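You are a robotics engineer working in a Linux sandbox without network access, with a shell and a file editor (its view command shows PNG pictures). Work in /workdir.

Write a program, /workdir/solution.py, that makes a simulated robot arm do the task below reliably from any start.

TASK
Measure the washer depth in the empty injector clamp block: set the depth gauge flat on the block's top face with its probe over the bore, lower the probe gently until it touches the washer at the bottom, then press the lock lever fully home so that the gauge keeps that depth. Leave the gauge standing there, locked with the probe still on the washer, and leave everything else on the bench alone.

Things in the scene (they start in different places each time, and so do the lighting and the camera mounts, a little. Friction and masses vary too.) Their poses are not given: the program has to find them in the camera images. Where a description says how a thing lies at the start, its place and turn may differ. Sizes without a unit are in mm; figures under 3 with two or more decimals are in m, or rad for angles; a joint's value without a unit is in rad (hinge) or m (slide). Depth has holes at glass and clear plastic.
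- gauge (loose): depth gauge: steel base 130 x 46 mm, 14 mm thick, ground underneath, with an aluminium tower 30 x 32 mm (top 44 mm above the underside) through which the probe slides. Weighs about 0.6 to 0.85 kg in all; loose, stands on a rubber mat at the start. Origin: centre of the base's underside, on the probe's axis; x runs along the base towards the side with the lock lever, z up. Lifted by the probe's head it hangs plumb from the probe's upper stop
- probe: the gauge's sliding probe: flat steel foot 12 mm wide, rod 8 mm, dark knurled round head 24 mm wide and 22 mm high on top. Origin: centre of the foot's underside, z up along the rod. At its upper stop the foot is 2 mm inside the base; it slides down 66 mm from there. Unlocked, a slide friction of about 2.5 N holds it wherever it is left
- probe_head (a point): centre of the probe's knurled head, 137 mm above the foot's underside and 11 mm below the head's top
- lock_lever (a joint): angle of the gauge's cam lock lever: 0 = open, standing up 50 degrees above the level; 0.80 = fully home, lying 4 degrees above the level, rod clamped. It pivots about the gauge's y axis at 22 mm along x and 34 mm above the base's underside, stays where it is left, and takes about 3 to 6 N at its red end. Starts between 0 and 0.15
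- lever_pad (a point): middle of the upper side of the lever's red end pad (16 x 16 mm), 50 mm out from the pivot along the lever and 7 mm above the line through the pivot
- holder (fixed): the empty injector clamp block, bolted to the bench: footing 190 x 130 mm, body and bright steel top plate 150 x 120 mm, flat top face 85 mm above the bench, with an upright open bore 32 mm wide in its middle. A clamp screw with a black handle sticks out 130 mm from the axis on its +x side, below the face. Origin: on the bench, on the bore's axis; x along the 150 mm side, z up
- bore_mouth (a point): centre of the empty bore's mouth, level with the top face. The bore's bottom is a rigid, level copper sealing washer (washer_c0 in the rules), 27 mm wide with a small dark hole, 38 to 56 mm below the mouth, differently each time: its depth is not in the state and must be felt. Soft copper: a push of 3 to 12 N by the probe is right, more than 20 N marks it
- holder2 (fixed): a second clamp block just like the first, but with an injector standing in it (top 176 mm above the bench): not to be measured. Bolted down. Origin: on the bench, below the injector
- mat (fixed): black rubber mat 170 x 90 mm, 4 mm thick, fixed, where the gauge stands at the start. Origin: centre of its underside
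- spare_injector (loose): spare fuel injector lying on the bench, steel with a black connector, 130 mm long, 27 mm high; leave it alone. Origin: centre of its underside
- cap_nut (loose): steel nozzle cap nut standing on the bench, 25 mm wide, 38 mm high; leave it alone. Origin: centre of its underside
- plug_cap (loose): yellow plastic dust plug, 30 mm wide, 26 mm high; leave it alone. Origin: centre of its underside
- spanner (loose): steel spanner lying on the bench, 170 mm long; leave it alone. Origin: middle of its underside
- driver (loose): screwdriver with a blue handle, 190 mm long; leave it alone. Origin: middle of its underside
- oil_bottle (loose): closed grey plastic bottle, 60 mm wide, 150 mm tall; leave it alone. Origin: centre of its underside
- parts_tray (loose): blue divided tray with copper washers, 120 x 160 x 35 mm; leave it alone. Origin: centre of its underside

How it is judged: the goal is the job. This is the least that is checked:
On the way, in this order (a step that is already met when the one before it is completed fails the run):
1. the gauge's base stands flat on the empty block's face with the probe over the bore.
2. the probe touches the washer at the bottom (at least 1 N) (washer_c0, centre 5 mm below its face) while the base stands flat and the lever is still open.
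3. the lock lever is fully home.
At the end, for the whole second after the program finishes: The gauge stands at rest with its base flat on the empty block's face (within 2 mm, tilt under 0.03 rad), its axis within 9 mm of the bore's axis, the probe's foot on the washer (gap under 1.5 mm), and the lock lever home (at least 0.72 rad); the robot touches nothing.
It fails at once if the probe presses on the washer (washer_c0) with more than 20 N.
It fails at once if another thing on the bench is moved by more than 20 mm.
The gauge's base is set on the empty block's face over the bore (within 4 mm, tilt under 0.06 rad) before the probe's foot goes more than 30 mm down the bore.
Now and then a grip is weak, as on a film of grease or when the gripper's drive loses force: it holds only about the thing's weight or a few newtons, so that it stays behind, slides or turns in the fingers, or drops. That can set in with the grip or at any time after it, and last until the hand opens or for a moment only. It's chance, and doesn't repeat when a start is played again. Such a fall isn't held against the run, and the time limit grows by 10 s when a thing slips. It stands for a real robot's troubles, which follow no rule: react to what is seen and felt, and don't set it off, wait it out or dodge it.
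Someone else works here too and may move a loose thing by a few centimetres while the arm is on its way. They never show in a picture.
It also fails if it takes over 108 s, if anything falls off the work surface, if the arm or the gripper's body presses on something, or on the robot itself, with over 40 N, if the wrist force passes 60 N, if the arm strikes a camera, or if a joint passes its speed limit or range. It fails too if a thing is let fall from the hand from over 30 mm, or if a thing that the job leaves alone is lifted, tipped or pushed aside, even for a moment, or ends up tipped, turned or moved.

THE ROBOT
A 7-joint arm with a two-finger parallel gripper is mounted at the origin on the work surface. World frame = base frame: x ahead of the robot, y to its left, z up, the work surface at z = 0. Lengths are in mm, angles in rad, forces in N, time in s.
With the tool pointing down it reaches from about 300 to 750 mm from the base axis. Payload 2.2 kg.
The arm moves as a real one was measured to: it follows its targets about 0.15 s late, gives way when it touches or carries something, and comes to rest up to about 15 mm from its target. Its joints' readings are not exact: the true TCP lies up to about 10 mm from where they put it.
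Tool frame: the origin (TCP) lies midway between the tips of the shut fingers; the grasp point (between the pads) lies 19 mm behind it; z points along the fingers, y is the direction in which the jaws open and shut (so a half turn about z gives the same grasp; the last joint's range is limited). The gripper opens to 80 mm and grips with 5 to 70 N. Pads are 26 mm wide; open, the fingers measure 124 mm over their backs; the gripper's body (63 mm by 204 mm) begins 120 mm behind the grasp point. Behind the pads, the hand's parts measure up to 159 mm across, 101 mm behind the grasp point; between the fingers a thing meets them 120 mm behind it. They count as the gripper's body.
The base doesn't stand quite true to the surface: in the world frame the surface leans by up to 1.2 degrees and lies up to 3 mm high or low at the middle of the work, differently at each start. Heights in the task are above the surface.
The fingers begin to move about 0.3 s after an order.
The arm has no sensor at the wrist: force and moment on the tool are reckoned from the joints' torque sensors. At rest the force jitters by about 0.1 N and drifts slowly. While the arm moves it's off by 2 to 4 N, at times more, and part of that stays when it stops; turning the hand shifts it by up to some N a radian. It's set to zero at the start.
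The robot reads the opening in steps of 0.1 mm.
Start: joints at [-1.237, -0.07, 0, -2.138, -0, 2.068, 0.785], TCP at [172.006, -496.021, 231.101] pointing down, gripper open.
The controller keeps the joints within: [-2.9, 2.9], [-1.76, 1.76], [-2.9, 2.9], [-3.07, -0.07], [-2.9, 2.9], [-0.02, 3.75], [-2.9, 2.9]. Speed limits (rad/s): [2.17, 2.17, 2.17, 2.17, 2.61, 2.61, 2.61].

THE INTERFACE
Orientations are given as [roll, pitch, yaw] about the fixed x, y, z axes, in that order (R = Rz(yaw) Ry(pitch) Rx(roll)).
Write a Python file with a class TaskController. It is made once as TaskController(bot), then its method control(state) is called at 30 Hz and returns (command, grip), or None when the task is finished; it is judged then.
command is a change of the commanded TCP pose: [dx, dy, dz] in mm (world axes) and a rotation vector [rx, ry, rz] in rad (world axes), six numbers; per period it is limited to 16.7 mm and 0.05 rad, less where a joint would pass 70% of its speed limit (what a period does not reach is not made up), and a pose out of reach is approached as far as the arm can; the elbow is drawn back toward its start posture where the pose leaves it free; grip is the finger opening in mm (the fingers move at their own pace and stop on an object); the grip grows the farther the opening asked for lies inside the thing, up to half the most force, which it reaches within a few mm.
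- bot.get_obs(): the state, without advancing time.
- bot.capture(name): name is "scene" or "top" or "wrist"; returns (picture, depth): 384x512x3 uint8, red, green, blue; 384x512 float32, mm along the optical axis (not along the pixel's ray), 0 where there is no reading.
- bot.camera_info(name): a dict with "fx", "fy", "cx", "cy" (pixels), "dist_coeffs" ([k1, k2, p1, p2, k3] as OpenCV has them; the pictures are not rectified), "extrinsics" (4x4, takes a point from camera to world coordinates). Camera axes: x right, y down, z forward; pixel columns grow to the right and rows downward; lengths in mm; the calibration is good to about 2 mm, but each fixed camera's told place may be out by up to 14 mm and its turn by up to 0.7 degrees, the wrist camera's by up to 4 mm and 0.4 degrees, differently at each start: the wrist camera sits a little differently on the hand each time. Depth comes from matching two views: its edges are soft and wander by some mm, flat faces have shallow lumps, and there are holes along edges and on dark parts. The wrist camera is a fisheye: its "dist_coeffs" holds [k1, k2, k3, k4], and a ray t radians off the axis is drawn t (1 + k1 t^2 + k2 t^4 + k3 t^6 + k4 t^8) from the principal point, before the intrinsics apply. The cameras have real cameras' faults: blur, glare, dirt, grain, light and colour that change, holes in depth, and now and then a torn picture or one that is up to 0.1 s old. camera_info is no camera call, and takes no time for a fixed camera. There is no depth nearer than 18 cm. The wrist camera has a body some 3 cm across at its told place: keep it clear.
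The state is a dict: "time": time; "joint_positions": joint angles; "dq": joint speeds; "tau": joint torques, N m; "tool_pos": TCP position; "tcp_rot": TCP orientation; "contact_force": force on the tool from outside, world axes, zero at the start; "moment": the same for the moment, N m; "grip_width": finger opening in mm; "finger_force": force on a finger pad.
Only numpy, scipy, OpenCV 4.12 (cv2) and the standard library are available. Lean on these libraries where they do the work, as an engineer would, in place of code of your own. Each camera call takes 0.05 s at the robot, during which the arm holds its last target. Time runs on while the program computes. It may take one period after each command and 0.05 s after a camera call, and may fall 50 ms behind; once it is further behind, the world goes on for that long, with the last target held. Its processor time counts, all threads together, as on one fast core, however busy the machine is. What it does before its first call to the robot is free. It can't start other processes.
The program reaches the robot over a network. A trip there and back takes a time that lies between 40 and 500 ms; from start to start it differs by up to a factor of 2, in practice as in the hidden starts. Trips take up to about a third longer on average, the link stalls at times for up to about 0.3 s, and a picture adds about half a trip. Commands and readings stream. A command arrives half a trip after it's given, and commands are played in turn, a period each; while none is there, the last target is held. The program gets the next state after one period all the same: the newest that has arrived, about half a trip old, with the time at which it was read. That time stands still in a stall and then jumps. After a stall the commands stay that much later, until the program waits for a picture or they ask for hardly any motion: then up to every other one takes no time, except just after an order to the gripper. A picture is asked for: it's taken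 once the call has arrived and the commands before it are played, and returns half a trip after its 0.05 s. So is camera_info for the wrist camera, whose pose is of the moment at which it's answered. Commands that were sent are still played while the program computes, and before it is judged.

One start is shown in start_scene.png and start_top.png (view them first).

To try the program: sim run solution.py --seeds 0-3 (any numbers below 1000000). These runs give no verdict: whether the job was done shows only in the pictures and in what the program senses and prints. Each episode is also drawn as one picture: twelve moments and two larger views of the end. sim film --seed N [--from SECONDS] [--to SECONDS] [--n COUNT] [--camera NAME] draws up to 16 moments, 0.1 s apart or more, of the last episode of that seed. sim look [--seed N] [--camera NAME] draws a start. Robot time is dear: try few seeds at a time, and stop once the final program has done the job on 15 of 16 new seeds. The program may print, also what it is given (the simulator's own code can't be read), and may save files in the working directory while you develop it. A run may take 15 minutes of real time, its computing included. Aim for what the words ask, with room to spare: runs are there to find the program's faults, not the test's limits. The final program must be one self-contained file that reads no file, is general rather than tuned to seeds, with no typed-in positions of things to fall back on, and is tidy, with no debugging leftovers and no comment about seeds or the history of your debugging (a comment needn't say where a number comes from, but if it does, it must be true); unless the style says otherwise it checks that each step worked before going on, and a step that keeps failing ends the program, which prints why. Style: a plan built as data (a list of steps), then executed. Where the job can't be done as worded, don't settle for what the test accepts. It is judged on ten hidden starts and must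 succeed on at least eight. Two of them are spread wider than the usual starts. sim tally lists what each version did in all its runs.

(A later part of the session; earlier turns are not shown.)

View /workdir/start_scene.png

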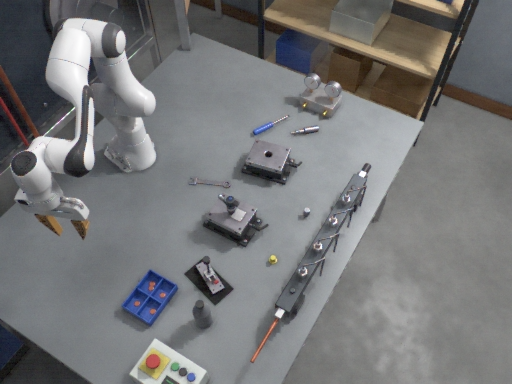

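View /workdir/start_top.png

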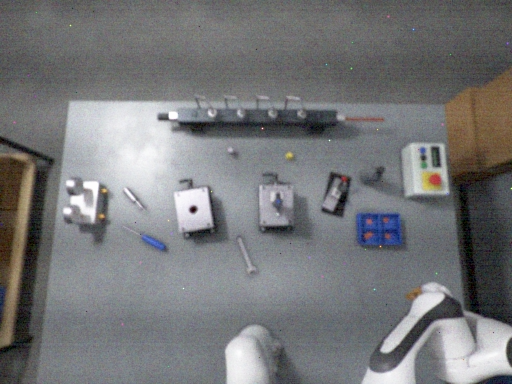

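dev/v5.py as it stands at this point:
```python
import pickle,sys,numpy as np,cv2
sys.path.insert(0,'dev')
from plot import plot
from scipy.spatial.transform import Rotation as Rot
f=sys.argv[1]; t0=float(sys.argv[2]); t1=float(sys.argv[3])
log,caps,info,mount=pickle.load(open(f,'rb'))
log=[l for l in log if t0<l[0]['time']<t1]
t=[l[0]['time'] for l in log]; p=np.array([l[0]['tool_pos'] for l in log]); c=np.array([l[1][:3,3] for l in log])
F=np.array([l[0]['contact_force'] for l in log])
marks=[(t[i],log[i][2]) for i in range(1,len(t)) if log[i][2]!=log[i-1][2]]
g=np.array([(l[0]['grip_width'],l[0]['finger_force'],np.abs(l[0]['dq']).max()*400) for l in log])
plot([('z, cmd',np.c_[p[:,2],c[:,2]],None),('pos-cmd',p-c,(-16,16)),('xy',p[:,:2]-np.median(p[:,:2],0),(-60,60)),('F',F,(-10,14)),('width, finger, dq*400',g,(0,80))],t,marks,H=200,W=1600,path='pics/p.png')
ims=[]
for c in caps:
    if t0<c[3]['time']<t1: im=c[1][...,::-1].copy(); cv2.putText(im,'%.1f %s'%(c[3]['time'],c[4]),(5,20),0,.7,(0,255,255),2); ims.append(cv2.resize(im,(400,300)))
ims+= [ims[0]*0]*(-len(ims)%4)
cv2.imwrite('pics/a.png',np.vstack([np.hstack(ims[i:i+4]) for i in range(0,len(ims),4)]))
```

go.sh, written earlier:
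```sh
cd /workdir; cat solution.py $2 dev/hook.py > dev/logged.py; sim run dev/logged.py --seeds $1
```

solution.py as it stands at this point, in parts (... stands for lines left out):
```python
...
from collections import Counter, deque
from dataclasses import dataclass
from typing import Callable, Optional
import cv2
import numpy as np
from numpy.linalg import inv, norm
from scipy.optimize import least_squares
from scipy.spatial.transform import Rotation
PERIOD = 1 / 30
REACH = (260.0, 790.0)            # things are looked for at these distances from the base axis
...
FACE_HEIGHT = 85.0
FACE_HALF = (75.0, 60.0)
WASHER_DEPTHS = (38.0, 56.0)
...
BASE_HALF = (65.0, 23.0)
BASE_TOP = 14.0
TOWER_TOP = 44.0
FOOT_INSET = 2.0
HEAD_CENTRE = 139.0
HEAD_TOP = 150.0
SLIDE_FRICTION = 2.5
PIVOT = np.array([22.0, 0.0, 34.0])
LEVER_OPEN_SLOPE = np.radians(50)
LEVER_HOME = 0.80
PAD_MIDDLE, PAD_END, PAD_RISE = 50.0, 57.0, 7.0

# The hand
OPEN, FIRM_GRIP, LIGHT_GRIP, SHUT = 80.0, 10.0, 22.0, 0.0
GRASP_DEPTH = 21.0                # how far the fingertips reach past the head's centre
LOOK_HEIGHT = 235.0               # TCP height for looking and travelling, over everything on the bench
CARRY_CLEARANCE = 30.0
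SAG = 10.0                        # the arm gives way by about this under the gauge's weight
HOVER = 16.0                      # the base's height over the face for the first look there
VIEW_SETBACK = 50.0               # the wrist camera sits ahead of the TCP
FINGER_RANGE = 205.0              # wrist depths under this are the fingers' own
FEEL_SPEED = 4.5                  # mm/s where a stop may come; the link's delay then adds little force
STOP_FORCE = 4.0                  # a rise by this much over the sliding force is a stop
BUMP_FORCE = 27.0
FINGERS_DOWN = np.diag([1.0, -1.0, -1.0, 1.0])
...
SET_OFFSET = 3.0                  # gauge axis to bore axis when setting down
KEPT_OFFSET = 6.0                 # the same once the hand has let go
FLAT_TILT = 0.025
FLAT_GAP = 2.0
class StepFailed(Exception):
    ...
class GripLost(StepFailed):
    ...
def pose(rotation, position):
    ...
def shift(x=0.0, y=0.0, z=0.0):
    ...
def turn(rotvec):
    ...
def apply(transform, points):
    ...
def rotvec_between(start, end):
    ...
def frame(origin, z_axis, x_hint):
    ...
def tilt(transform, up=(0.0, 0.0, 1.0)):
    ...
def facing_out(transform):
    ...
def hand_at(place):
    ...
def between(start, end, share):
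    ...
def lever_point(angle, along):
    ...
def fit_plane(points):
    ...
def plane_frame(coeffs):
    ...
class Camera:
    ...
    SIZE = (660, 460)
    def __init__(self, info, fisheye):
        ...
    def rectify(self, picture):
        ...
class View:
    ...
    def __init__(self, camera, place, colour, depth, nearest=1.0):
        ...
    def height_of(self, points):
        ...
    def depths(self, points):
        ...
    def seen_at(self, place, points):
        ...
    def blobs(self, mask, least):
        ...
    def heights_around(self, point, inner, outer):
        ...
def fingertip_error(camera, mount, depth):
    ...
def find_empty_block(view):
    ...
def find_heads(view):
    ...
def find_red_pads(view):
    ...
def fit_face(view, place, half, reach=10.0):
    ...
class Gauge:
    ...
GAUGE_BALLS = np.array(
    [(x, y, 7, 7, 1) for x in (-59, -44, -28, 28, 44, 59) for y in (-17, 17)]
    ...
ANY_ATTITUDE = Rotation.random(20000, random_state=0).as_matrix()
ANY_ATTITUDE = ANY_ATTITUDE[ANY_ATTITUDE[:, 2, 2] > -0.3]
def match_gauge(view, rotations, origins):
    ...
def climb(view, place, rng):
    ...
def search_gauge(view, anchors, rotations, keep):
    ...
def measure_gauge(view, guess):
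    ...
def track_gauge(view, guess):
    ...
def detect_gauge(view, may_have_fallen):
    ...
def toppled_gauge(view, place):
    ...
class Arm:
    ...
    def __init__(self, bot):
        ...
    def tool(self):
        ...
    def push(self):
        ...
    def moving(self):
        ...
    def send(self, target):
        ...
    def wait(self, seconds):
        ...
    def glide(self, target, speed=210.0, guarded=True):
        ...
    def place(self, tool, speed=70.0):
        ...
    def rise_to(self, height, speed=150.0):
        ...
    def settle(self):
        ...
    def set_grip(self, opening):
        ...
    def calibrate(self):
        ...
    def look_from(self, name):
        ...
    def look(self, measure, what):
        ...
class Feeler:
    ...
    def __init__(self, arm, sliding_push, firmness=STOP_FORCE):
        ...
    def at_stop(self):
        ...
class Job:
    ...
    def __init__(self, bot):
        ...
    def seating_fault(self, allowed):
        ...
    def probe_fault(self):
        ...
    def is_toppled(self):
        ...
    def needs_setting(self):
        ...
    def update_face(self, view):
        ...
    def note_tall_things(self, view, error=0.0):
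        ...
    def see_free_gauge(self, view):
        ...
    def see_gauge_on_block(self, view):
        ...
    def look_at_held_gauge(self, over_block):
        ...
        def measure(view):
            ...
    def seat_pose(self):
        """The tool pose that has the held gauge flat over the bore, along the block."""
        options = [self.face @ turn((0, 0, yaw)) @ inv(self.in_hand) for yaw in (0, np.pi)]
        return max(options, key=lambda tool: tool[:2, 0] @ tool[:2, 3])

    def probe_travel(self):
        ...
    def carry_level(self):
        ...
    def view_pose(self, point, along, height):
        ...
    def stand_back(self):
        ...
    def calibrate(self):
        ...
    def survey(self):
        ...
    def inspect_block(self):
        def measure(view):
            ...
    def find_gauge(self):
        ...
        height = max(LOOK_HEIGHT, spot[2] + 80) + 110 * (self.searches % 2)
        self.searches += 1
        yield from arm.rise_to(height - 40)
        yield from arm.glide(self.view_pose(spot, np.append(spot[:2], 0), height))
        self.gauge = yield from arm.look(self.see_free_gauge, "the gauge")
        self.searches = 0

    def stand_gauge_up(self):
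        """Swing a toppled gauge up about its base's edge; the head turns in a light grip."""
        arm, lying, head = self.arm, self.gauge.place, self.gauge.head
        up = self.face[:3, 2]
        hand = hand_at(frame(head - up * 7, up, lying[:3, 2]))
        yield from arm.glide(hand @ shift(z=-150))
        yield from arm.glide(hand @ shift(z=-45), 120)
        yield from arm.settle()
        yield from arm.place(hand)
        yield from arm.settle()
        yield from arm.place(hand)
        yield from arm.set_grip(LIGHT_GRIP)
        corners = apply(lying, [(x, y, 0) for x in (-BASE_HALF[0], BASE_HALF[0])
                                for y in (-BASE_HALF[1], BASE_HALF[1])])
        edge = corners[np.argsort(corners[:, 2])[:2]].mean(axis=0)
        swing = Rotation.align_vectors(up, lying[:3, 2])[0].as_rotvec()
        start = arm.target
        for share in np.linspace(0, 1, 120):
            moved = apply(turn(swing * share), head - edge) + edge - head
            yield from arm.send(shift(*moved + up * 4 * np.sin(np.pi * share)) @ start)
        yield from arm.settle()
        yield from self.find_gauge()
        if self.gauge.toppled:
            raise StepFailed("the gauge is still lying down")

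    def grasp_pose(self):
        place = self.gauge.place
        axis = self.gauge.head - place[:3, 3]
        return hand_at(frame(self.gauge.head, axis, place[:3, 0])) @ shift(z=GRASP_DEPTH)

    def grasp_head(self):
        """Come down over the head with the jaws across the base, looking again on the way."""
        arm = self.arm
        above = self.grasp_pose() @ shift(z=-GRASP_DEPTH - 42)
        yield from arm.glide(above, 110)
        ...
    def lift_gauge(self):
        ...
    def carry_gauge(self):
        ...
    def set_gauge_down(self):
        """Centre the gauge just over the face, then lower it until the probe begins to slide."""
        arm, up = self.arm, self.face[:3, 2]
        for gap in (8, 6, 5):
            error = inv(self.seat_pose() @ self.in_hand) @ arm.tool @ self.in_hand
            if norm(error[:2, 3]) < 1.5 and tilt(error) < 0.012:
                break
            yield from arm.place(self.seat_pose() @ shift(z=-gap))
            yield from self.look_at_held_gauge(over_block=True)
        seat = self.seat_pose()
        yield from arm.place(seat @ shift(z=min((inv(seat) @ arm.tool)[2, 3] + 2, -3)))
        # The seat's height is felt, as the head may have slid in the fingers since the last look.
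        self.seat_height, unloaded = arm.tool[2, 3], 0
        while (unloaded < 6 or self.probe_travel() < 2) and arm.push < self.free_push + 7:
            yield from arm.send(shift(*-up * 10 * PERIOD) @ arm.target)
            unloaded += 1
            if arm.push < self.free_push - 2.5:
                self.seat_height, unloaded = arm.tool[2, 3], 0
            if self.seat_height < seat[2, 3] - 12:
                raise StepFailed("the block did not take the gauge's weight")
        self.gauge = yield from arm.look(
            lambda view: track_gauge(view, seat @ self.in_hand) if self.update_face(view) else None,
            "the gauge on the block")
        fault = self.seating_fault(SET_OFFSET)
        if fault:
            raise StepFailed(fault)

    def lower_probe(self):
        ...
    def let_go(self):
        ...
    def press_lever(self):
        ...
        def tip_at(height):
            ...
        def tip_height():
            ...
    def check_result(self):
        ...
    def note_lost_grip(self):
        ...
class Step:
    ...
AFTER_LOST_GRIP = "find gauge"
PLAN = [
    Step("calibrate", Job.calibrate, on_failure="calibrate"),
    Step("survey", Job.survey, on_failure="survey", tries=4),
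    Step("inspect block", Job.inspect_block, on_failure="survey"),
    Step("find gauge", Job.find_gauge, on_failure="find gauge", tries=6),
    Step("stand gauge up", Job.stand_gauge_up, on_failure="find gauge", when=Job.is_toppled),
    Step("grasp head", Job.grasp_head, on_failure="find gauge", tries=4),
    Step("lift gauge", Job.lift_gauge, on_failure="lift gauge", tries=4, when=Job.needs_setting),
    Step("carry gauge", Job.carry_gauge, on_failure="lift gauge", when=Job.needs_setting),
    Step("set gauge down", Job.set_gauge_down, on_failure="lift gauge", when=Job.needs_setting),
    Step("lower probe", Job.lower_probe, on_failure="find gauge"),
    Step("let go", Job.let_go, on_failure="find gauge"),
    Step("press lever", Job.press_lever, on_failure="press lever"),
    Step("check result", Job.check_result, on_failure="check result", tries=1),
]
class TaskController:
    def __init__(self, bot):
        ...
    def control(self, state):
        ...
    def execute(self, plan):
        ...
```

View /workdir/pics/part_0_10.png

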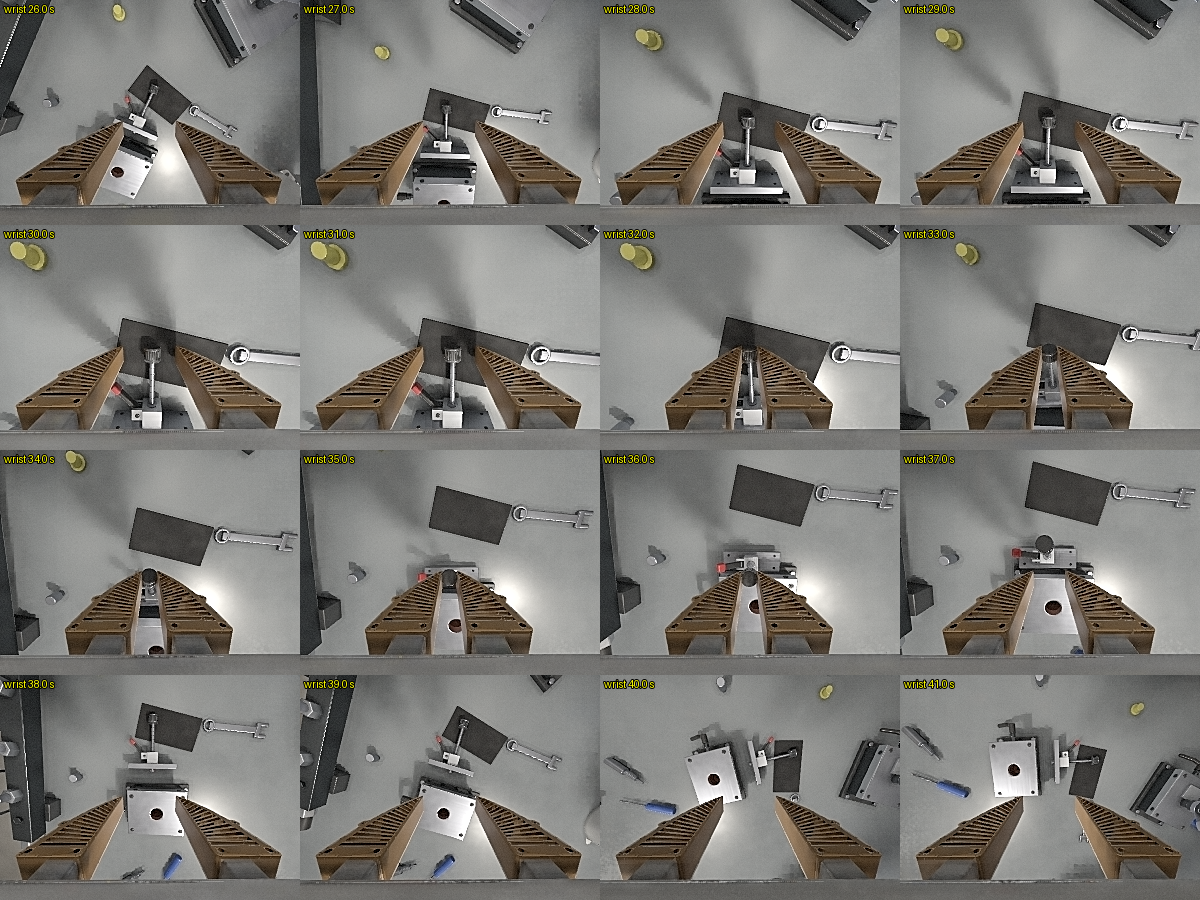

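```bash
cd /workdir; cat > dev/t3.py <<'EOF'
import pickle,glob,sys,time,numpy as np
sys.path.insert(0,'.')
from solution import *
np.set_printoptions(precision=1,suppress=True,linewidth=170)
def tool(o): return pose(Rotation.from_euler('xyz',o['tcp_rot']).as_matrix(),o['tool_pos'])
for f in sys.argv[1:]:
    log,caps,info,mount=pickle.load(open(f,'rb')); cam=Camera(info['wrist'],True); print(f)
    V=lambda c:View(cam,tool(c[3])@mount,c[1],c[2],205)
    v=V([c for c in caps if c[4]=='inspect block'][-1]); B=facing_out(fit_face(v,find_empty_block(v),FACE_HALF))
    for c in caps:
        if c[4] in('carry gauge','set gauge down','let go'):
            v=V(c); T=tool(c[3]); b=fit_face(v,B,FACE_HALF,16)
            g=track_gauge(v,T@shift(z=118)@FINGERS_DOWN if c[4]!='let go' else b)
            if g is None or b is None: print('none'); continue
            r=inv(b)@g.place; h=inv(b)@T
            print('  %.1f %-15s'%(c[3]['time'],c[4]),r[:3,3],'plane tilt',r[:2,2]*1000,'tool',h[:3,3],'by head',(apply(h,(0,0,-21))-r[:3,3])[:2]/.139,'dq %.3f'%np.abs(c[3]['dq']).max())
EOF
python3 dev/t3.py data/r_21894.pkl data/r_16402.pkl data/r_13347.pkl data/r_13348.pkl data/r_16349.pkl data/r_13345.pkl data/r_23145.pkl
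```

```text
data/r_21894.pkl
  35.3 carry gauge     [-7.5 -3.3 19.3] plane tilt [14.8  9.3] tool [ -1.7  -2.4 136.8] by head [45.7  8.2] dq 0.005
  37.0 set gauge down  [-0.7 -2.2  7.3] plane tilt [-8.   5.6] tool [  3.3  -1.4 125.2] by head [29.4  6.9] dq 0.007
  38.6 set gauge down  [ 0.8 -2.1  6.3] plane tilt [-5.9  2.6] tool [  3.9  -1.6 123.9] by head [22.9  5.3] dq 0.002
  40.2 set gauge down  [ 0.6 -1.9  5.5] plane tilt [-1.9  5.7] tool [  4.3  -1.1 123.1] by head [27.   7.1] dq 0.003
  44.1 set gauge down  [-2.3 -0.1 -0.1] plane tilt [-3.9  7.4] tool [  4.1   0.1 109.7] by head [44.5  2.2] dq 0.002
  55.1 let go          [-2.6  0.1  0.1] plane tilt [1.3 6.7] tool [-30.4   3.1 149.5] by head [-197.1   23.3] dq 0.002
data/r_16402.pkl
  28.9 carry gauge     [-7.1 -7.6 18.7] plane tilt [21.8 12.3] tool [ -2.6  -5.4 138.1] by head [37.8 19.1] dq 0.030
  29.6 carry gauge     [-6.8 -7.9 19.5] plane tilt [33.5 19.5] tool [ -2.   -5.5 138.3] by head [39.6 20. ] dq 0.020
  31.2 set gauge down  [-1.2 -2.   7.7] plane tilt [ 2.  -2.7] tool [  1.4  -1.5 126.9] by head [19.7  3.8] dq 0.029
  31.9 set gauge down  [-0.6 -2.3  8. ] plane tilt [6.9 6.1] tool [  1.6  -1.6 127. ] by head [16.8  5. ] dq 0.020
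  33.5 set gauge down  [ 0.1 -0.2  6.5] plane tilt [10.4 -4.7] tool [  2.4  -0.2 125.4] by head [18.  -0.4] dq 0.009
  36.0 set gauge down  [ 0.5 -0.2  0.5] plane tilt [10.  -7.7] tool [  2.6  -0.  119.4] by head [15.9  1.1] dq 0.007
  48.7 let go          [0.5 1.1 0.2] plane tilt [-2.7  1.5] tool [-25.3   1.6 149.5] by head [-184.3    3.5] dq 0.001
data/r_13347.pkl
  22.5 carry gauge     [-8.1 -3.5 18.8] plane tilt [22.  13.6] tool [ -4.   -2.6 137.2] by head [35.3 11.3] dq 0.007
  24.2 set gauge down  [-0.9 -2.1  8.3] plane tilt [-1.9  4. ] tool [  0.8  -1.9 126.8] by head [12.5  4.9] dq 0.004
  25.8 set gauge down  [ 0.2 -1.3  6.7] plane tilt [-6.5 10.2] tool [  1.4  -1.  125.2] by head [9.6 5.8] dq 0.003
  29.6 set gauge down  [ 0.1 -2.2  0.3] plane tilt [ 2.5 -5.4] tool [  2.9  -2.4 111.1] by head [19.1  2.7] dq 0.001
  40.8 let go          [-0.7 -1.4  0.1] plane tilt [ 0.3 -2.5] tool [-26.7  -1.9 149.6] by head [-185.     0.3] dq 0.001
data/r_13348.pkl
  28.6 carry gauge     [-2.9 -8.3 18.7] plane tilt [11.9 32.2] tool [  1.3  -5.4 133.2] by head [32.1 25.1] dq 0.012
  30.2 set gauge down  [1.8 0.5 6.7] plane tilt [-6.3  7.2] tool [  4.8   0.6 121.3] by head [21.5  1.3] dq 0.010
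  31.8 set gauge down  [0.6 0.5 6. ] plane tilt [-1.5  1.1] tool [  3.1   0.6 120.4] by head [17.3  1.3] dq 0.007
  35.3 set gauge down  [-1.6 -0.4 -0.3] plane tilt [-7.9  3.1] tool [  2.3  -0.  108.7] by head [25.7  2.3] dq 0.002
  47.7 let go          [-2.5 -0.2  0.1] plane tilt [-0.7  3.4] tool [-28.8  -1.6 147.8] by head [-189.3   -9.6] dq 0.001
data/r_16349.pkl
  22.4 carry gauge     [-8.1 -1.6 19.2] plane tilt [13.4  2.9] tool [ -4.1  -1.1 138.7] by head [34.2  5.5] dq 0.005
  24.0 set gauge down  [-1.7 -0.9  8.7] plane tilt [ 0.2 -1.8] tool [  0.1  -1.1 128. ] by head [14.3 -0.6] dq 0.016
  25.8 set gauge down  [0.6 0.4 6.5] plane tilt [ -8.2 -15.7] tool [  1.4   0.1 126. ] by head [ 6.8 -1.2] dq 0.006
  29.7 set gauge down  [-0.3  0.2  0.2] plane tilt [ 2.3 -8. ] tool [  1.8   0.4 110.5] by head [15.7  2.5] dq 0.003
  39.8 let go          [-1.6  0.2  0.1] plane tilt [ 2.5 -4.3] tool [-30.9   0.6 149.1] by head [-211.     4.3] dq 0.002
data/r_13345.pkl
  24.0 carry gauge     [-7.1 -0.3 20. ] plane tilt [31.7 -5.5] tool [ -1.4  -1.  134.9] by head [46.4 -4.7] dq 0.008
  25.7 set gauge down  [-0.4  0.7  6.6] plane tilt [ 8.8 -5.5] tool [  2.6   0.2 121.8] by head [23.1 -3.2] dq 0.005
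  29.4 set gauge down  [ 0.5 -0.1  0.6] plane tilt [11.7  0.9] tool [  3.8  -0.2 108.6] by head [22.5  0.8] dq 0.002
  43.4 let go          [-0.1  0.   0.1] plane tilt [-1.9  5.1] tool [-29.8  -3.4 148.5] by head [-213.7  -23. ] dq 0.001
data/r_23145.pkl
  93.8 carry gauge     [-8.8 -3.6 20.8] plane tilt [22.8  0.1] tool [ -4.1  -2.6 139.5] by head [38.7 10.1] dq 0.007
  95.6 set gauge down  [ 0.5 -2.   7.5] plane tilt [-4.1  6.6] tool [  2.2  -1.4 126.5] by head [13.4  6.3] dq 0.003
  97.3 set gauge down  [ 0.1 -1.8  6.7] plane tilt [ 1.5 -3. ] tool [  2.1  -1.5 125.5] by head [15.5  4.1] dq 0.003
  99.0 set gauge down  [-0.1 -0.1  5.1] plane tilt [2.6 1.6] tool [  1.8   0.  123.8] by head [14.4  2.9] dq 0.003
  102.7 set gauge down  [-1.4 -0.4 -0.5] plane tilt [-12.3  -1.3] tool [  1.8  -0.3 111.4] by head [22.9  1.6] dq 0.001
```

```bash
cd /workdir; python3 - <<'EOF'
s=open('solution.py').read()
def rep(a,b):
    global s
    assert s.count(a)==1,a
    s=s.replace(a,b)
def cut(a,b,new):
    global s
    i=s.index(a); j=s.index(b,i); s=s[:i]+new+s[j:]
cut("    def stand_gauge_up(","    def grasp_pose",'''    def stand_gauge_up(self):
        """Swing a toppled gauge up until it hangs from a light grip, and set it down where it lay."""
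        arm, lying, head = self.arm, self.gauge.place, self.gauge.head
        up = self.face[:3, 2]
        hand = hand_at(frame(head - up * 9, up, lying[:3, 2]))
        yield from arm.glide(pose(hand[:3, :3], (*head[:2], LOOK_HEIGHT)))
        yield from arm.glide(hand @ shift(z=-45), 130)
        yield from arm.settle()
        yield from arm.place(hand)
        yield from arm.set_grip(LIGHT_GRIP)
        free = arm.push
        corners = apply(lying, [(x, y, 0) for x in (-BASE_HALF[0], BASE_HALF[0])
                                for y in (-BASE_HALF[1], BASE_HALF[1])])
        edge = corners[np.argsort(corners[:, 2])[:2]].mean(axis=0)
        swing = Rotation.align_vectors(up, lying[:3, 2])[0].as_rotvec()
        clear = up * (SAG + 20) + lying[:3, 2] * 2.5 * BASE_HALF[1]
        start = arm.target
        for share in np.linspace(0, 1, 100):
            moved = apply(turn(swing * share), head - edge) + edge - head
            yield from arm.send(shift(*moved + clear * share ** 3) @ start)
        yield from arm.wait(0.8)
        lowest = arm.target[2, 3] - 55
        while arm.push < free - 2.5 and arm.target[2, 3] > lowest:
            yield from arm.send(shift(z=-12 * PERIOD) @ arm.target)
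        self.gauge = Gauge(shift(*arm.tool[:3, 3] - up * HEAD_CENTRE))
        yield from self.find_gauge()
        if self.gauge.toppled:
            raise StepFailed("the gauge is still lying down")

''')
rep("80.0, 10.0, 22.0, 0.0","80.0, 10.0, 21.0, 0.0")
rep('''        return max(options, key=lambda tool: tool[:2, 0] @ tool[:2, 3])
''','''        seat = max(options, key=lambda tool: tool[:2, 0] @ tool[:2, 3])
        return shift(*seat[:2, 3] / norm(seat[:2, 3]) * UNLOADING_DRAW) @ seat
''')
rep("HOVER = 16.0 ","UNLOADING_DRAW = 1.0              # and draws the base toward itself by this as the weight comes off\nHOVER = 18.0 ")
rep("for gap in (8, 6, 5):","for gap in (11, 7, 5):")
rep("< 1.5 and tilt(error) < 0.012","< 2 and tilt(error) < 0.015")
open('solution.py','w').write(s)
EOF
(echo "DIST=45"; cat dev/drop.py) > dev/d3.py
sh dev/go.sh 10 dev/d2.py;  sh dev/go.sh 12 dev/d2.py; sh dev/go.sh 13 dev/d3.py
```

```text
seed 10: ran (97.31 s, 1.23 s of it while the program computed)
  peaks (forces smoothed over 0.04 s; joint_speed as a share of its limit): {'wrist_N': 9.34, 'joint_speed': 0.44}
  printed:
      0.2 calibrate [1] trip 0.21
      0.8 survey [1] 
      6.2 inspect block [1] face [519.26 162.31  90.79] washer 40.89241388131288
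      8.5 find gauge [1] rel [ -29.45 -225.23  -81.99] tilt [ 4.87 13.45] yaw -0.389 trav 0.1 lev 0.06
     14.4 grasp head [2] inhand [ -0.07  -2.22 119.23] [-11.46  -6.55] z 7
     16.9 lift gauge [1] inhand [ -0.75  -1.13 118.7 ] [-4.8   8.14] z 120
     19.1 carry gauge [0] rel [ -22.75 -225.52   30.55] tilt [-6.19  3.9 ] yaw -0.388 trav None lev 0.04
    19.1 s: 'carry gauge' failed: the gauge slipped out of the fingers
     23.4 find gauge [1] rel [   5.16 -104.46  -61.46] tilt [ -12.16 -998.29] yaw -0.013 trav 0.0 lev None
     41.4 stand gauge up [1] rel [   6.09 -125.18  -86.31] tilt [-1.08  6.25] yaw -0.089 trav 2.1 lev 0.07
     47.1 grasp head [2] inhand [  0.01  -0.3  119.44] [-10.07  -8.01] z 3
     49.8 lift gauge [1] inhand [ -0.08   0.01 119.52] [-8.56 -0.1 ] z 119
     52.6 carry gauge [1] rel [-0.82 -0.45 20.82] tilt [ 8.12 -2.65] yaw 0.009 trav None lev 0.05
     58.0 set gauge down [1] rel [-3.  -1.   0.3] tilt [ 7.88 -0.62] yaw 0.002 trav None lev 0.06
    58.0 s: 'set gauge down' failed: the gauge is 3.2 mm off the bore
     59.9 lift gauge [1] inhand [ -0.12  -0.04 119.54] [-8.28  0.29] z 120
     62.2 carry gauge [1] rel [-3.64  0.5  19.73] tilt [13.77 -4.43] yaw -0.002 trav None lev 0.05
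     69.5 set gauge down [3] rel [0.42 0.53 0.5 ] tilt [7.26 4.02] yaw 0.006 trav None lev 0.07
     75.3 lower probe [0] travel 43.3 peak-slide 6.1 peak-free 8.2
     79.8 let go [1] rel [-0.31  0.35  0.15] tilt [1.31 0.92] yaw 0.001 trav 43.4 lev 0.06
     95.6 press lever [1] rel [-0.06  0.8   0.08] tilt [ 0.57 -5.26] yaw 0.003 trav 43.3 lev 0.8
    Done: the gauge is locked at a washer depth of 41.3 mm.
     95.7 check result [0] 
    /workdir/data/r_25400.pkl
seed 10 drawn, picture: /workdir/pics/film_19_10.png
1 run
seed 12: ran (102.41 s, 1.28 s of it while the program computed)
  peaks (forces smoothed over 0.04 s; joint_speed as a share of its limit): {'wrist_N': 9.98, 'joint_speed': 0.44}
  printed:
      0.2 calibrate [1] trip 0.19
      0.8 survey [1] 
      6.7 inspect block [2] face [640.99  36.22  95.5 ] washer 47.77245810232685
     11.2 find gauge [3] rel [ 147.12 -335.36  -75.91] tilt [ 1.74 11.75] yaw 2.923 trav 0.7 lev 0.1
     20.8 grasp head [4] inhand [ -0.13  -0.19 117.88] [5.04 2.96] z 9
     23.4 lift gauge [1] inhand [ -0.81  -0.34 116.78] [5.13 2.45] z 125
     26.1 carry gauge [0] rel [ 142.78 -337.05   38.7 ] tilt [ 8.18 33.5 ] yaw 2.909 trav None lev 0.1
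    26.1 s: 'carry gauge' failed: the gauge slipped out of the fingers
     31.7 find gauge [2] rel [-8.08  2.92 37.71] tilt [  2.53 -24.42] yaw 3.122 trav None lev None
    31.7 s: 'find gauge' failed: can't see the gauge
     34.1 find gauge [1] rel [  -7.83 -110.33  -61.13] tilt [ -32.11 -995.97] yaw 3.109 trav 0.0 lev None
     51.5 stand gauge up [1] rel [  -9.99 -138.11  -84.24] tilt [3.15 2.2 ] yaw 3.127 trav 2.1 lev 0.14
     60.6 grasp head [4] inhand [  0.45   0.65 117.84] [-1.15  1.99] z 9
     63.3 lift gauge [1] inhand [ -0.87   0.25 117.64] [ 8.55 -1.82] z 124
     66.0 carry gauge [1] rel [ 3.74  1.7  20.4 ] tilt [-43.38  -8.49] yaw 3.110 trav None lev 0.12
     71.8 set gauge down [2] rel [ 0.86 -1.04 -0.07] tilt [0.06 4.97] yaw -3.139 trav None lev 0.14
     80.0 lower probe [0] travel 50.3 peak-slide 5.5 peak-free 8.3
     84.3 let go [1] rel [ 1.55 -1.13  0.15] tilt [0.03 1.02] yaw -3.141 trav 50.5 lev 0.13
    100.7 press lever [1] rel [ 1.53 -1.08  0.14] tilt [-0.13  1.7 ] yaw 3.141 trav 50.5 lev 0.8
    Done: the gauge is locked at a washer depth of 48.5 mm.
    100.8 check result [0] 
    /workdir/data/r_26786.pkl
seed 12 drawn, picture: /workdir/pics/film_20_12.png
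1 run
seed 13: ran (72.78 s, 0.68 s of it while the program computed)
  peaks (forces smoothed over 0.04 s; joint_speed as a share of its limit): {'wrist_N': 10.52, 'joint_speed': 0.31}
  printed:
      0.1 calibrate [1] trip 0.15
      0.7 survey [1] 
      6.4 inspect block [3] face [589.53 -36.66  90.85] washer 48.73768415349458
      9.8 find gauge [3] rel [  77.05 -162.9   -77.23] tilt [ 2.6  15.23] yaw -3.136 trav -0.0 lev 0.04
     16.6 grasp head [4] inhand [ -0.11  -1.3  118.93] [-16.17   7.63] z 10
     19.1 lift gauge [1] inhand [ -0.95  -1.15 119.14] [-2.44  8.31] z 118
     21.3 carry gauge [0] rel [  70.53 -162.49   29.51] tilt [28.41  8.97] yaw -3.141 trav None lev 0.04
    21.3 s: 'carry gauge' failed: the gauge no longer hangs in the hand
     25.5 find gauge [1] rel [-5.69  2.72 -0.02] tilt [0.65 4.51] yaw 3.044 trav 13.1 lev 0.04
     32.4 grasp head [3] inhand [ -2.33   0.3  116.67] [-5.17  3.9 ] z 90
     35.0 lift gauge [1] inhand [ -3.98   0.48 116.25] [ 8.53 -3.49] z 199
     37.6 carry gauge [1] rel [ 4.2   0.46 16.96] tilt [-21.1    7.96] yaw 3.131 trav None lev 0.04
     43.4 set gauge down [2] rel [ 0.13  0.18 -0.03] tilt [3.2  2.49] yaw 3.138 trav None lev 0.05
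     51.0 lower probe [0] travel 51.0 peak-slide 5.7 peak-free 7.9
     55.3 let go [1] rel [1.34 0.28 0.19] tilt [0.36 2.85] yaw 3.139 trav 50.9 lev 0.05
     71.2 press lever [1] rel [2.03 0.49 0.22] tilt [ 2.4  -2.32] yaw 3.134 trav 51.0 lev 0.82
    Done: the gauge is locked at a washer depth of 49.0 mm.
     71.3 check result [0] 
    /workdir/data/r_28747.pkl
seed 13 drawn, picture: /workdir/pics/film_21_13.png
1 run
```

```bash
cd /workdir; cat > dev/t4.py <<'EOF'
import pickle,glob,sys,time,numpy as np
sys.path.insert(0,'.')
from solution import *
np.set_printoptions(precision=1,suppress=True,linewidth=170)
def tool(o): return pose(Rotation.from_euler('xyz',o['tcp_rot']).as_matrix(),o['tool_pos'])
def rep(v,name):
    P=find_red_pads(v); pads=[(lever_point(0.07,PAD_MIDDLE),p) for p in P[:3]]; heads=[(np.array([0,0,HEAD_TOP]),p) for p in find_heads(v)[:2]]
    r=[(round(m,2),round(tilt(p,v.up),2),p[:3,3]) for m,p in search_gauge(v,pads+heads,ANY_ATTITUDE,5) if tilt(p,v.up)>0.9][:1]
    g=detect_gauge(v,True)
    print(name,len(P),r,'->',g and (g.toppled,g.place[:3,3]))
for f in sorted(glob.glob('data/r_*')):
    log,caps,info,mount=pickle.load(open(f,'rb')); cam=Camera(info['wrist'],True)
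    V=lambda c:View(cam,tool(c[3])@mount,c[1],c[2],205)
    rep(V([c for c in caps if c[4]=='inspect block'][-1]),f+' block')
    for c in caps:
        if c[4] in('find gauge','stand gauge up') and c[3]['time']>18: rep(V(c),'     %.1f'%c[3]['time'])
for f in sorted(glob.glob('data/e1_*')):
    log,caps=pickle.load(open(f,'rb'))
    for n,im,d,ci,o in caps[3:5]: rep(View(Camera(ci,True),ci['extrinsics'],im,d,205),f)
EOF
OMP_NUM_THREADS=1 python3 dev/t4.py; python3 dev/v5.py data/r_26786.pkl 11 62
```

View /workdir/pics/a.png

```text
data/r_13345.pkl block 1 [(np.float64(0.07), 1.09, array([ 432.4, -117.7,  143.2]))] -> None
data/r_13347.pkl block 1 [(np.float64(0.24), 1.24, array([693.9, 338.3, 109.9]))] -> (False, array([609.6, 240.4,  15.5]))
data/r_13348.pkl block 0 [(np.float64(0.05), 0.93, array([481.7, 396.6, 109.4]))] -> None
data/r_13350.pkl block 1 [(np.float64(0.45), 1.45, array([733.5, -71.2,  69.8]))] -> (True, array([733.5, -71.2,  69.8]))
data/r_16349.pkl block 2 [(np.float64(0.23), 1.56, array([436.9, 122.4,  81. ]))] -> (False, array([521.3, -56.6,   8.3]))
data/r_16402.pkl block 4 [(np.float64(0.3), 1.44, array([451.2, 277.7,  58.7]))] -> None
data/r_21894.pkl block 1 [(np.float64(0.24), 1.24, array([693.9, 338.3, 109.9]))] -> (False, array([609.6, 240.4,  15.5]))
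     22.9 1 [] -> (False, array([622.9, 233.4,  15.8]))
data/r_23145.pkl block 2 [(np.float64(0.23), 1.56, array([436.9, 122.4,  81. ]))] -> (False, array([521.3, -56.6,   8.3]))
     23.4 2 [(np.float64(0.71), 1.61, array([536. ,  61.7,  26.9]))] -> (True, array([536. ,  61.7,  26.9]))
     41.2 3 [(np.float64(0.58), 1.61, array([549.5,  55.3,  27.8]))] -> (True, array([549.5,  55.3,  27.8]))
     43.1 3 [(np.float64(0.66), 1.62, array([553.6,  55. ,  28.2]))] -> (True, array([553.6,  55. ,  28.2]))
     62.3 4 [(np.float64(0.63), 1.62, array([567.9,  54.6,  27.4]))] -> (True, array([567.9,  54.6,  27.4]))
     64.3 2 [(np.float64(0.63), 1.64, array([569.7,  54.9,  27.5]))] -> (True, array([569.7,  54.9,  27.5]))
     82.6 1 [(np.float64(0.08), 0.97, array([436.8, -71.2, 150.1]))] -> (False, array([577.3,  78.1,   3.9]))
data/r_25400.pkl block 2 [(np.float64(0.23), 1.56, array([436.9, 122.4,  81. ]))] -> (False, array([521.3, -56.6,   8.3]))
     23.4 2 [(np.float64(0.74), 1.63, array([539.6,  60. ,  28.9]))] -> (True, array([539.6,  60. ,  28.9]))
     41.4 3 [(np.float64(0.41), 1.57, array([445.5, 158.3,  81. ]))] -> (False, array([543.6,  39.7,   4. ]))
data/r_26786.pkl block 2 [(np.float64(0.28), 1.59, array([546.1,  15.8,  85.8]))] -> None
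     30.5 3 [(np.float64(0.28), 1.43, array([710.1,  37.5,  68.6]))] -> None
     31.4 2 [(np.float64(0.25), 1.44, array([708.3,   7.8,  71.1]))] -> None
     34.1 2 [(np.float64(0.72), 1.64, array([668.9, 142.7,  33.4]))] -> (True, array([668.9, 142.7,  33.4]))
     51.5 2 [(np.float64(0.32), 1.62, array([567.4,  29. ,  91.8]))] -> (False, array([676.4, 169.3,  10. ]))
data/r_28747.pkl block 4 [(np.float64(0.31), 1.43, array([514.8, -59.7,  63.2]))] -> (False, array([532.5, 128.5,   7.3]))
     25.5 5 [(np.float64(0.35), 1.67, array([ 452.1, -324. ,   27. ]))] -> (False, array([597. , -43.5,  90.5]))
data/r_7767.pkl block 2 [(np.float64(0.24), 1.72, array([ 330.3, -516.2,   40.7]))] -> None
data/r_7768.pkl block 1 [(np.float64(0.09), 1.01, array([399.9, 333.9, 139.8]))] -> None
data/r_7770.pkl block 1 [(np.float64(0.28), 1.03, array([637.7,  -9.5,  66. ]))] -> None
data/r_7771.pkl block 6 [(np.float64(0.24), 1.58, array([ 341.3, -403.8,   72.9]))] -> None
data/e1_1799214024_1182.pkl 2 [(np.float64(0.3), 1.13, array([461.6,  16.8,  24.3]))] -> (False, array([ 475.4, -220.2,   10.9]))
data/e1_1799214024_1182.pkl 1 [(np.float64(0.48), 1.47, array([546.1, -47.5,  74.5]))] -> None
data/e1_1799214025_1183.pkl 0 [(np.float64(0.33), 1.4, array([ 585.6, -634.4,  114.7]))] -> None
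data/e1_1799214025_1183.pkl 0 [(np.float64(0.09), 1.04, array([ 743.6, -127.3,   74.6]))] -> None
data/e1_1799214025_1185.pkl 5 [(np.float64(0.41), 1.56, array([ 660.3, -223. ,   83.4]))] -> (True, array([ 660.3, -223. ,   83.4]))
data/e1_1799214025_1185.pkl 1 [(np.float64(0.33), 1.79, array([ 603.7, -310.9,  106.4]))] -> (False, array([532.5, 245.6,   7.6]))
data/e1_1799214026_1181.pkl 1 [] -> (False, array([457.9, 146.2,   2.5]))
data/e1_1799214026_1181.pkl 1 [] -> (False, array([461.8, 156.2,   8.1]))
```

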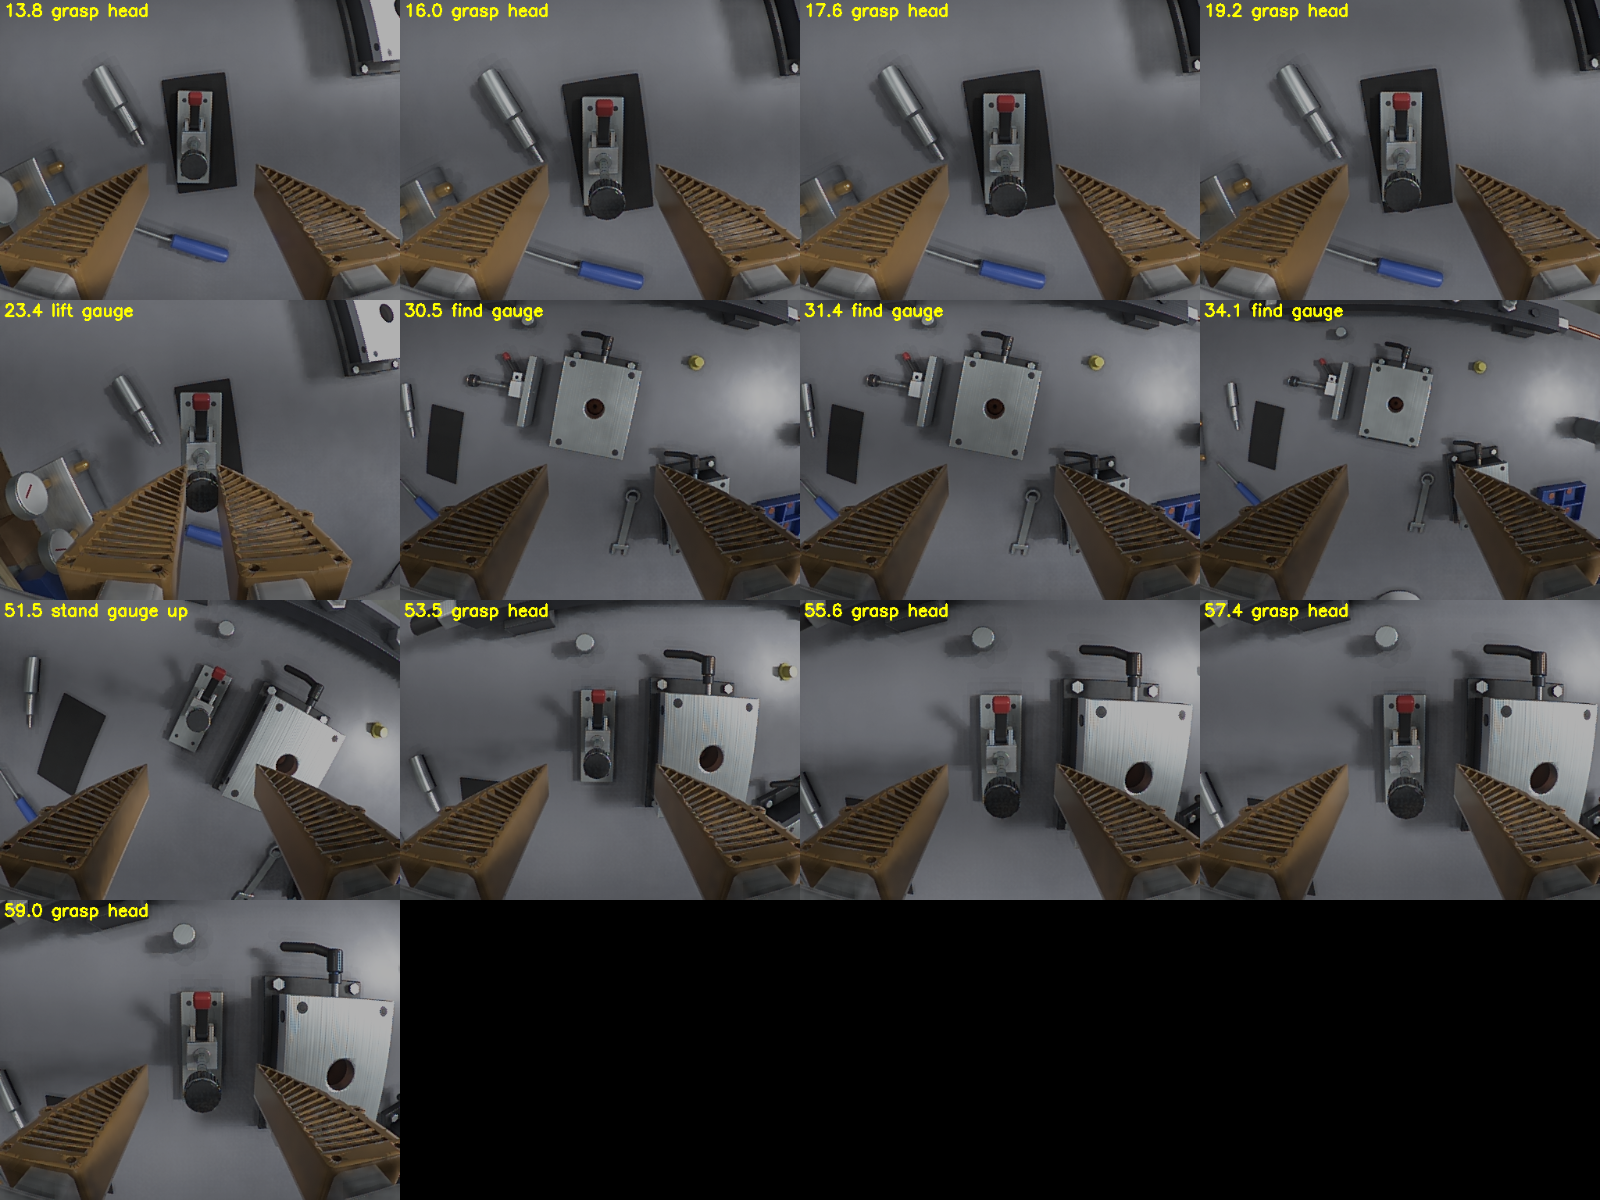

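```bash
cd /workdir; cat > dev/t5.py <<'EOF'
import pickle,glob,sys,time,numpy as np
sys.path.insert(0,'.')
from solution import *
np.set_printoptions(precision=1,suppress=True,linewidth=170)
def tool(o): return pose(Rotation.from_euler('xyz',o['tcp_rot']).as_matrix(),o['tool_pos'])
for f in ['data/r_26786.pkl','data/r_28747.pkl','data/r_13345.pkl','data/r_13348.pkl','data/r_13350.pkl']:
    log,caps,info,mount=pickle.load(open(f,'rb')); cam=Camera(info['wrist'],True); print(f)
    V=lambda c:View(cam,tool(c[3])@mount,c[1],c[2],205)
    g=None
    for c in caps:
        if c[4]=='find gauge':
            v=V(c); col=v.colour.astype(float)+4; red=col[...,0]/col[...,1:].max(-1); m=(red>1.5)&(col[...,1]<1.3*col[...,2])&(v.height>4)
            print('   pads',[(len(b),np.median(b,0),b.std(0).max().round()) for b in v.blobs(m,5)])
        if c[4]=='grasp head':
            v=V(c); n=g and track_gauge(v,g.place) or detect_gauge(v,False)
            if n.head is not None: g=n
            h=g.head+n.place[:3,3]-g.place[:3,3]
            print('%.1f'%c[3]['time'],apply(inv(tool(c[3])),h)+[0,0,21],np.abs(c[3]['dq']).max().round(3),n.head is not None)
EOF
python3 dev/t5.py
```

```text
data/r_26786.pkl
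   pads [(236, array([603. , 368.8,  84.3]), np.float64(15.0))]
   pads [(231, array([602.7, 369.2,  84.7]), np.float64(12.0)), (6, array([632. ,  29.7,  76.2]), np.float64(2.0))]
   pads [(235, array([602.6, 369.5,  85.8]), np.float64(13.0))]
13.8 [ 2.3 -6.8 62.4] 0.018 True
16.0 [-5.9  2.8  0.7] 0.002 False
17.6 [-1.7  3.4 -2.7] 0.003 False
19.2 [ 0.  -0.1 -0.1] 0.002 False
   pads [(99, array([737.1, 202.4,  34.2]), np.float64(4.0)), (174, array([644.9,  33.8,  48. ]), np.float64(8.0)), (5, array([ 428.7, -482.2,   21.2]), np.float64(1.0)), (20, array([ 417.3, -419.8,   19.3]), np.float64(3.0)), (11, array([ 367.1, -494.4,   18.4]), np.float64(10.0))]
   pads [(99, array([737.2, 202.9,  34.1]), np.float64(4.0)), (148, array([642.1,  33.7,  47.8]), np.float64(8.0)), (5, array([ 427.4, -479.5,   21.8]), np.float64(1.0)), (16, array([ 417.3, -416.1,   20.5]), np.float64(3.0)), (9, array([ 369.3, -484.6,   23.5]), np.float64(5.0))]
   pads [(64, array([740. , 201.8,  34.9]), np.float64(4.0)), (127, array([642.6,  29.6,  49.5]), np.float64(8.0)), (16, array([ 428.5, -482. ,   22. ]), np.float64(3.0)), (7, array([ 418.4, -419.7,   20.4]), np.float64(2.0)), (6, array([ 372.3, -490.4,   23.9]), np.float64(5.0))]
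53.5 [ 3.3 -3.8 62.3] 0.002 True
55.6 [-4.2  0.1  0.8] 0.008 False
57.4 [-2.8  2.9 -2.6] 0.002 False
59.0 [ 0.3  0.5 -0.1] 0.003 False
data/r_28747.pkl
   pads [(255, array([584.5, 128.4,  87.2]), np.float64(12.0)), (131, array([595.2, -44.9,  46.9]), np.float64(8.0)), (53, array([588.3, -48.4,  74.2]), np.float64(8.0))]
   pads [(256, array([584.7, 127.5,  87.3]), np.float64(14.0)), (51, array([603.2, -41.3,  58.1]), np.float64(12.0)), (17, array([599. , -46.7,  75.5]), np.float64(3.0)), (15, array([588.9, -47.2,  44.7]), np.float64(2.0)), (29, array([585.2, -50.1,  74.5]), np.float64(4.0)), (10, array([581.4, -46.5,  59.2]), np.float64(5.0))]
   pads [(255, array([584.7, 127.3,  87.6]), np.float64(9.0)), (118, array([595.8, -46.2,  48.9]), np.float64(8.0)), (38, array([595.5, -50.4,  74.6]), np.float64(5.0)), (9, array([594.2, -50.8,  87.4]), np.float64(2.0))]
11.6 [ 4.4 -0.1 62.2] 0.046 True
12.3 [ 4.6 -0.1 62.1] 0.026 True
13.0 [ 4.5 -0.  62.1] 0.019 True
15.2 [-1.5 -0.8  0.9] 0.011 False
   pads [(272, array([647.8, -53.7, 166.3]), np.float64(8.0)), (35, array([ 466.7, -473.1,   17.5]), np.float64(4.0)), (35, array([ 451.3, -408.9,   15.3]), np.float64(3.0)), (40, array([ 403.9, -483.9,   16. ]), np.float64(4.0)), (81, array([ 397.5, -405.9,   16.3]), np.float64(7.0))]
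27.4 [ 3.2 -4.4 62.2] 0.003 True
29.4 [-2.6 -3.1  1. ] 0.002 False
30.9 [-2.8  0.5 -1.4] 0.002 False
data/r_13345.pkl
   pads [(202, array([ 567.5, -213.5,   90.2]), np.float64(7.0))]
10.5 [ 1.9  5.5 63.2] 0.001 True
12.5 [ 0.8 -5.8  0.1] 0.001 False
14.3 [-2.5 -2.3 -2.3] 0.002 False
data/r_13348.pkl
   pads [(254, array([ 546.1, -286.1,   87.1]), np.float64(8.0))]
13.5 [ 6.4 -0.4 63. ] 0.023 True
15.7 [-1.4 -4.7  1.2] 0.003 False
17.3 [-2.4 -2.  -2.3] 0.008 False
data/r_13350.pkl
   pads [(286, array([599.2, 121.3,  86.8]), np.float64(15.0))]
   pads [(271, array([598.6, 120.8,  86.1]), np.float64(11.0))]
   pads [(278, array([599. , 120.9,  86.4]), np.float64(14.0))]
11.8 [ 5.3 -2.5 62.7] 0.043 True
12.5 [ 5.4 -3.1 62.5] 0.021 True
14.5 [-3.3  0.7  1.1] 0.01 False
```

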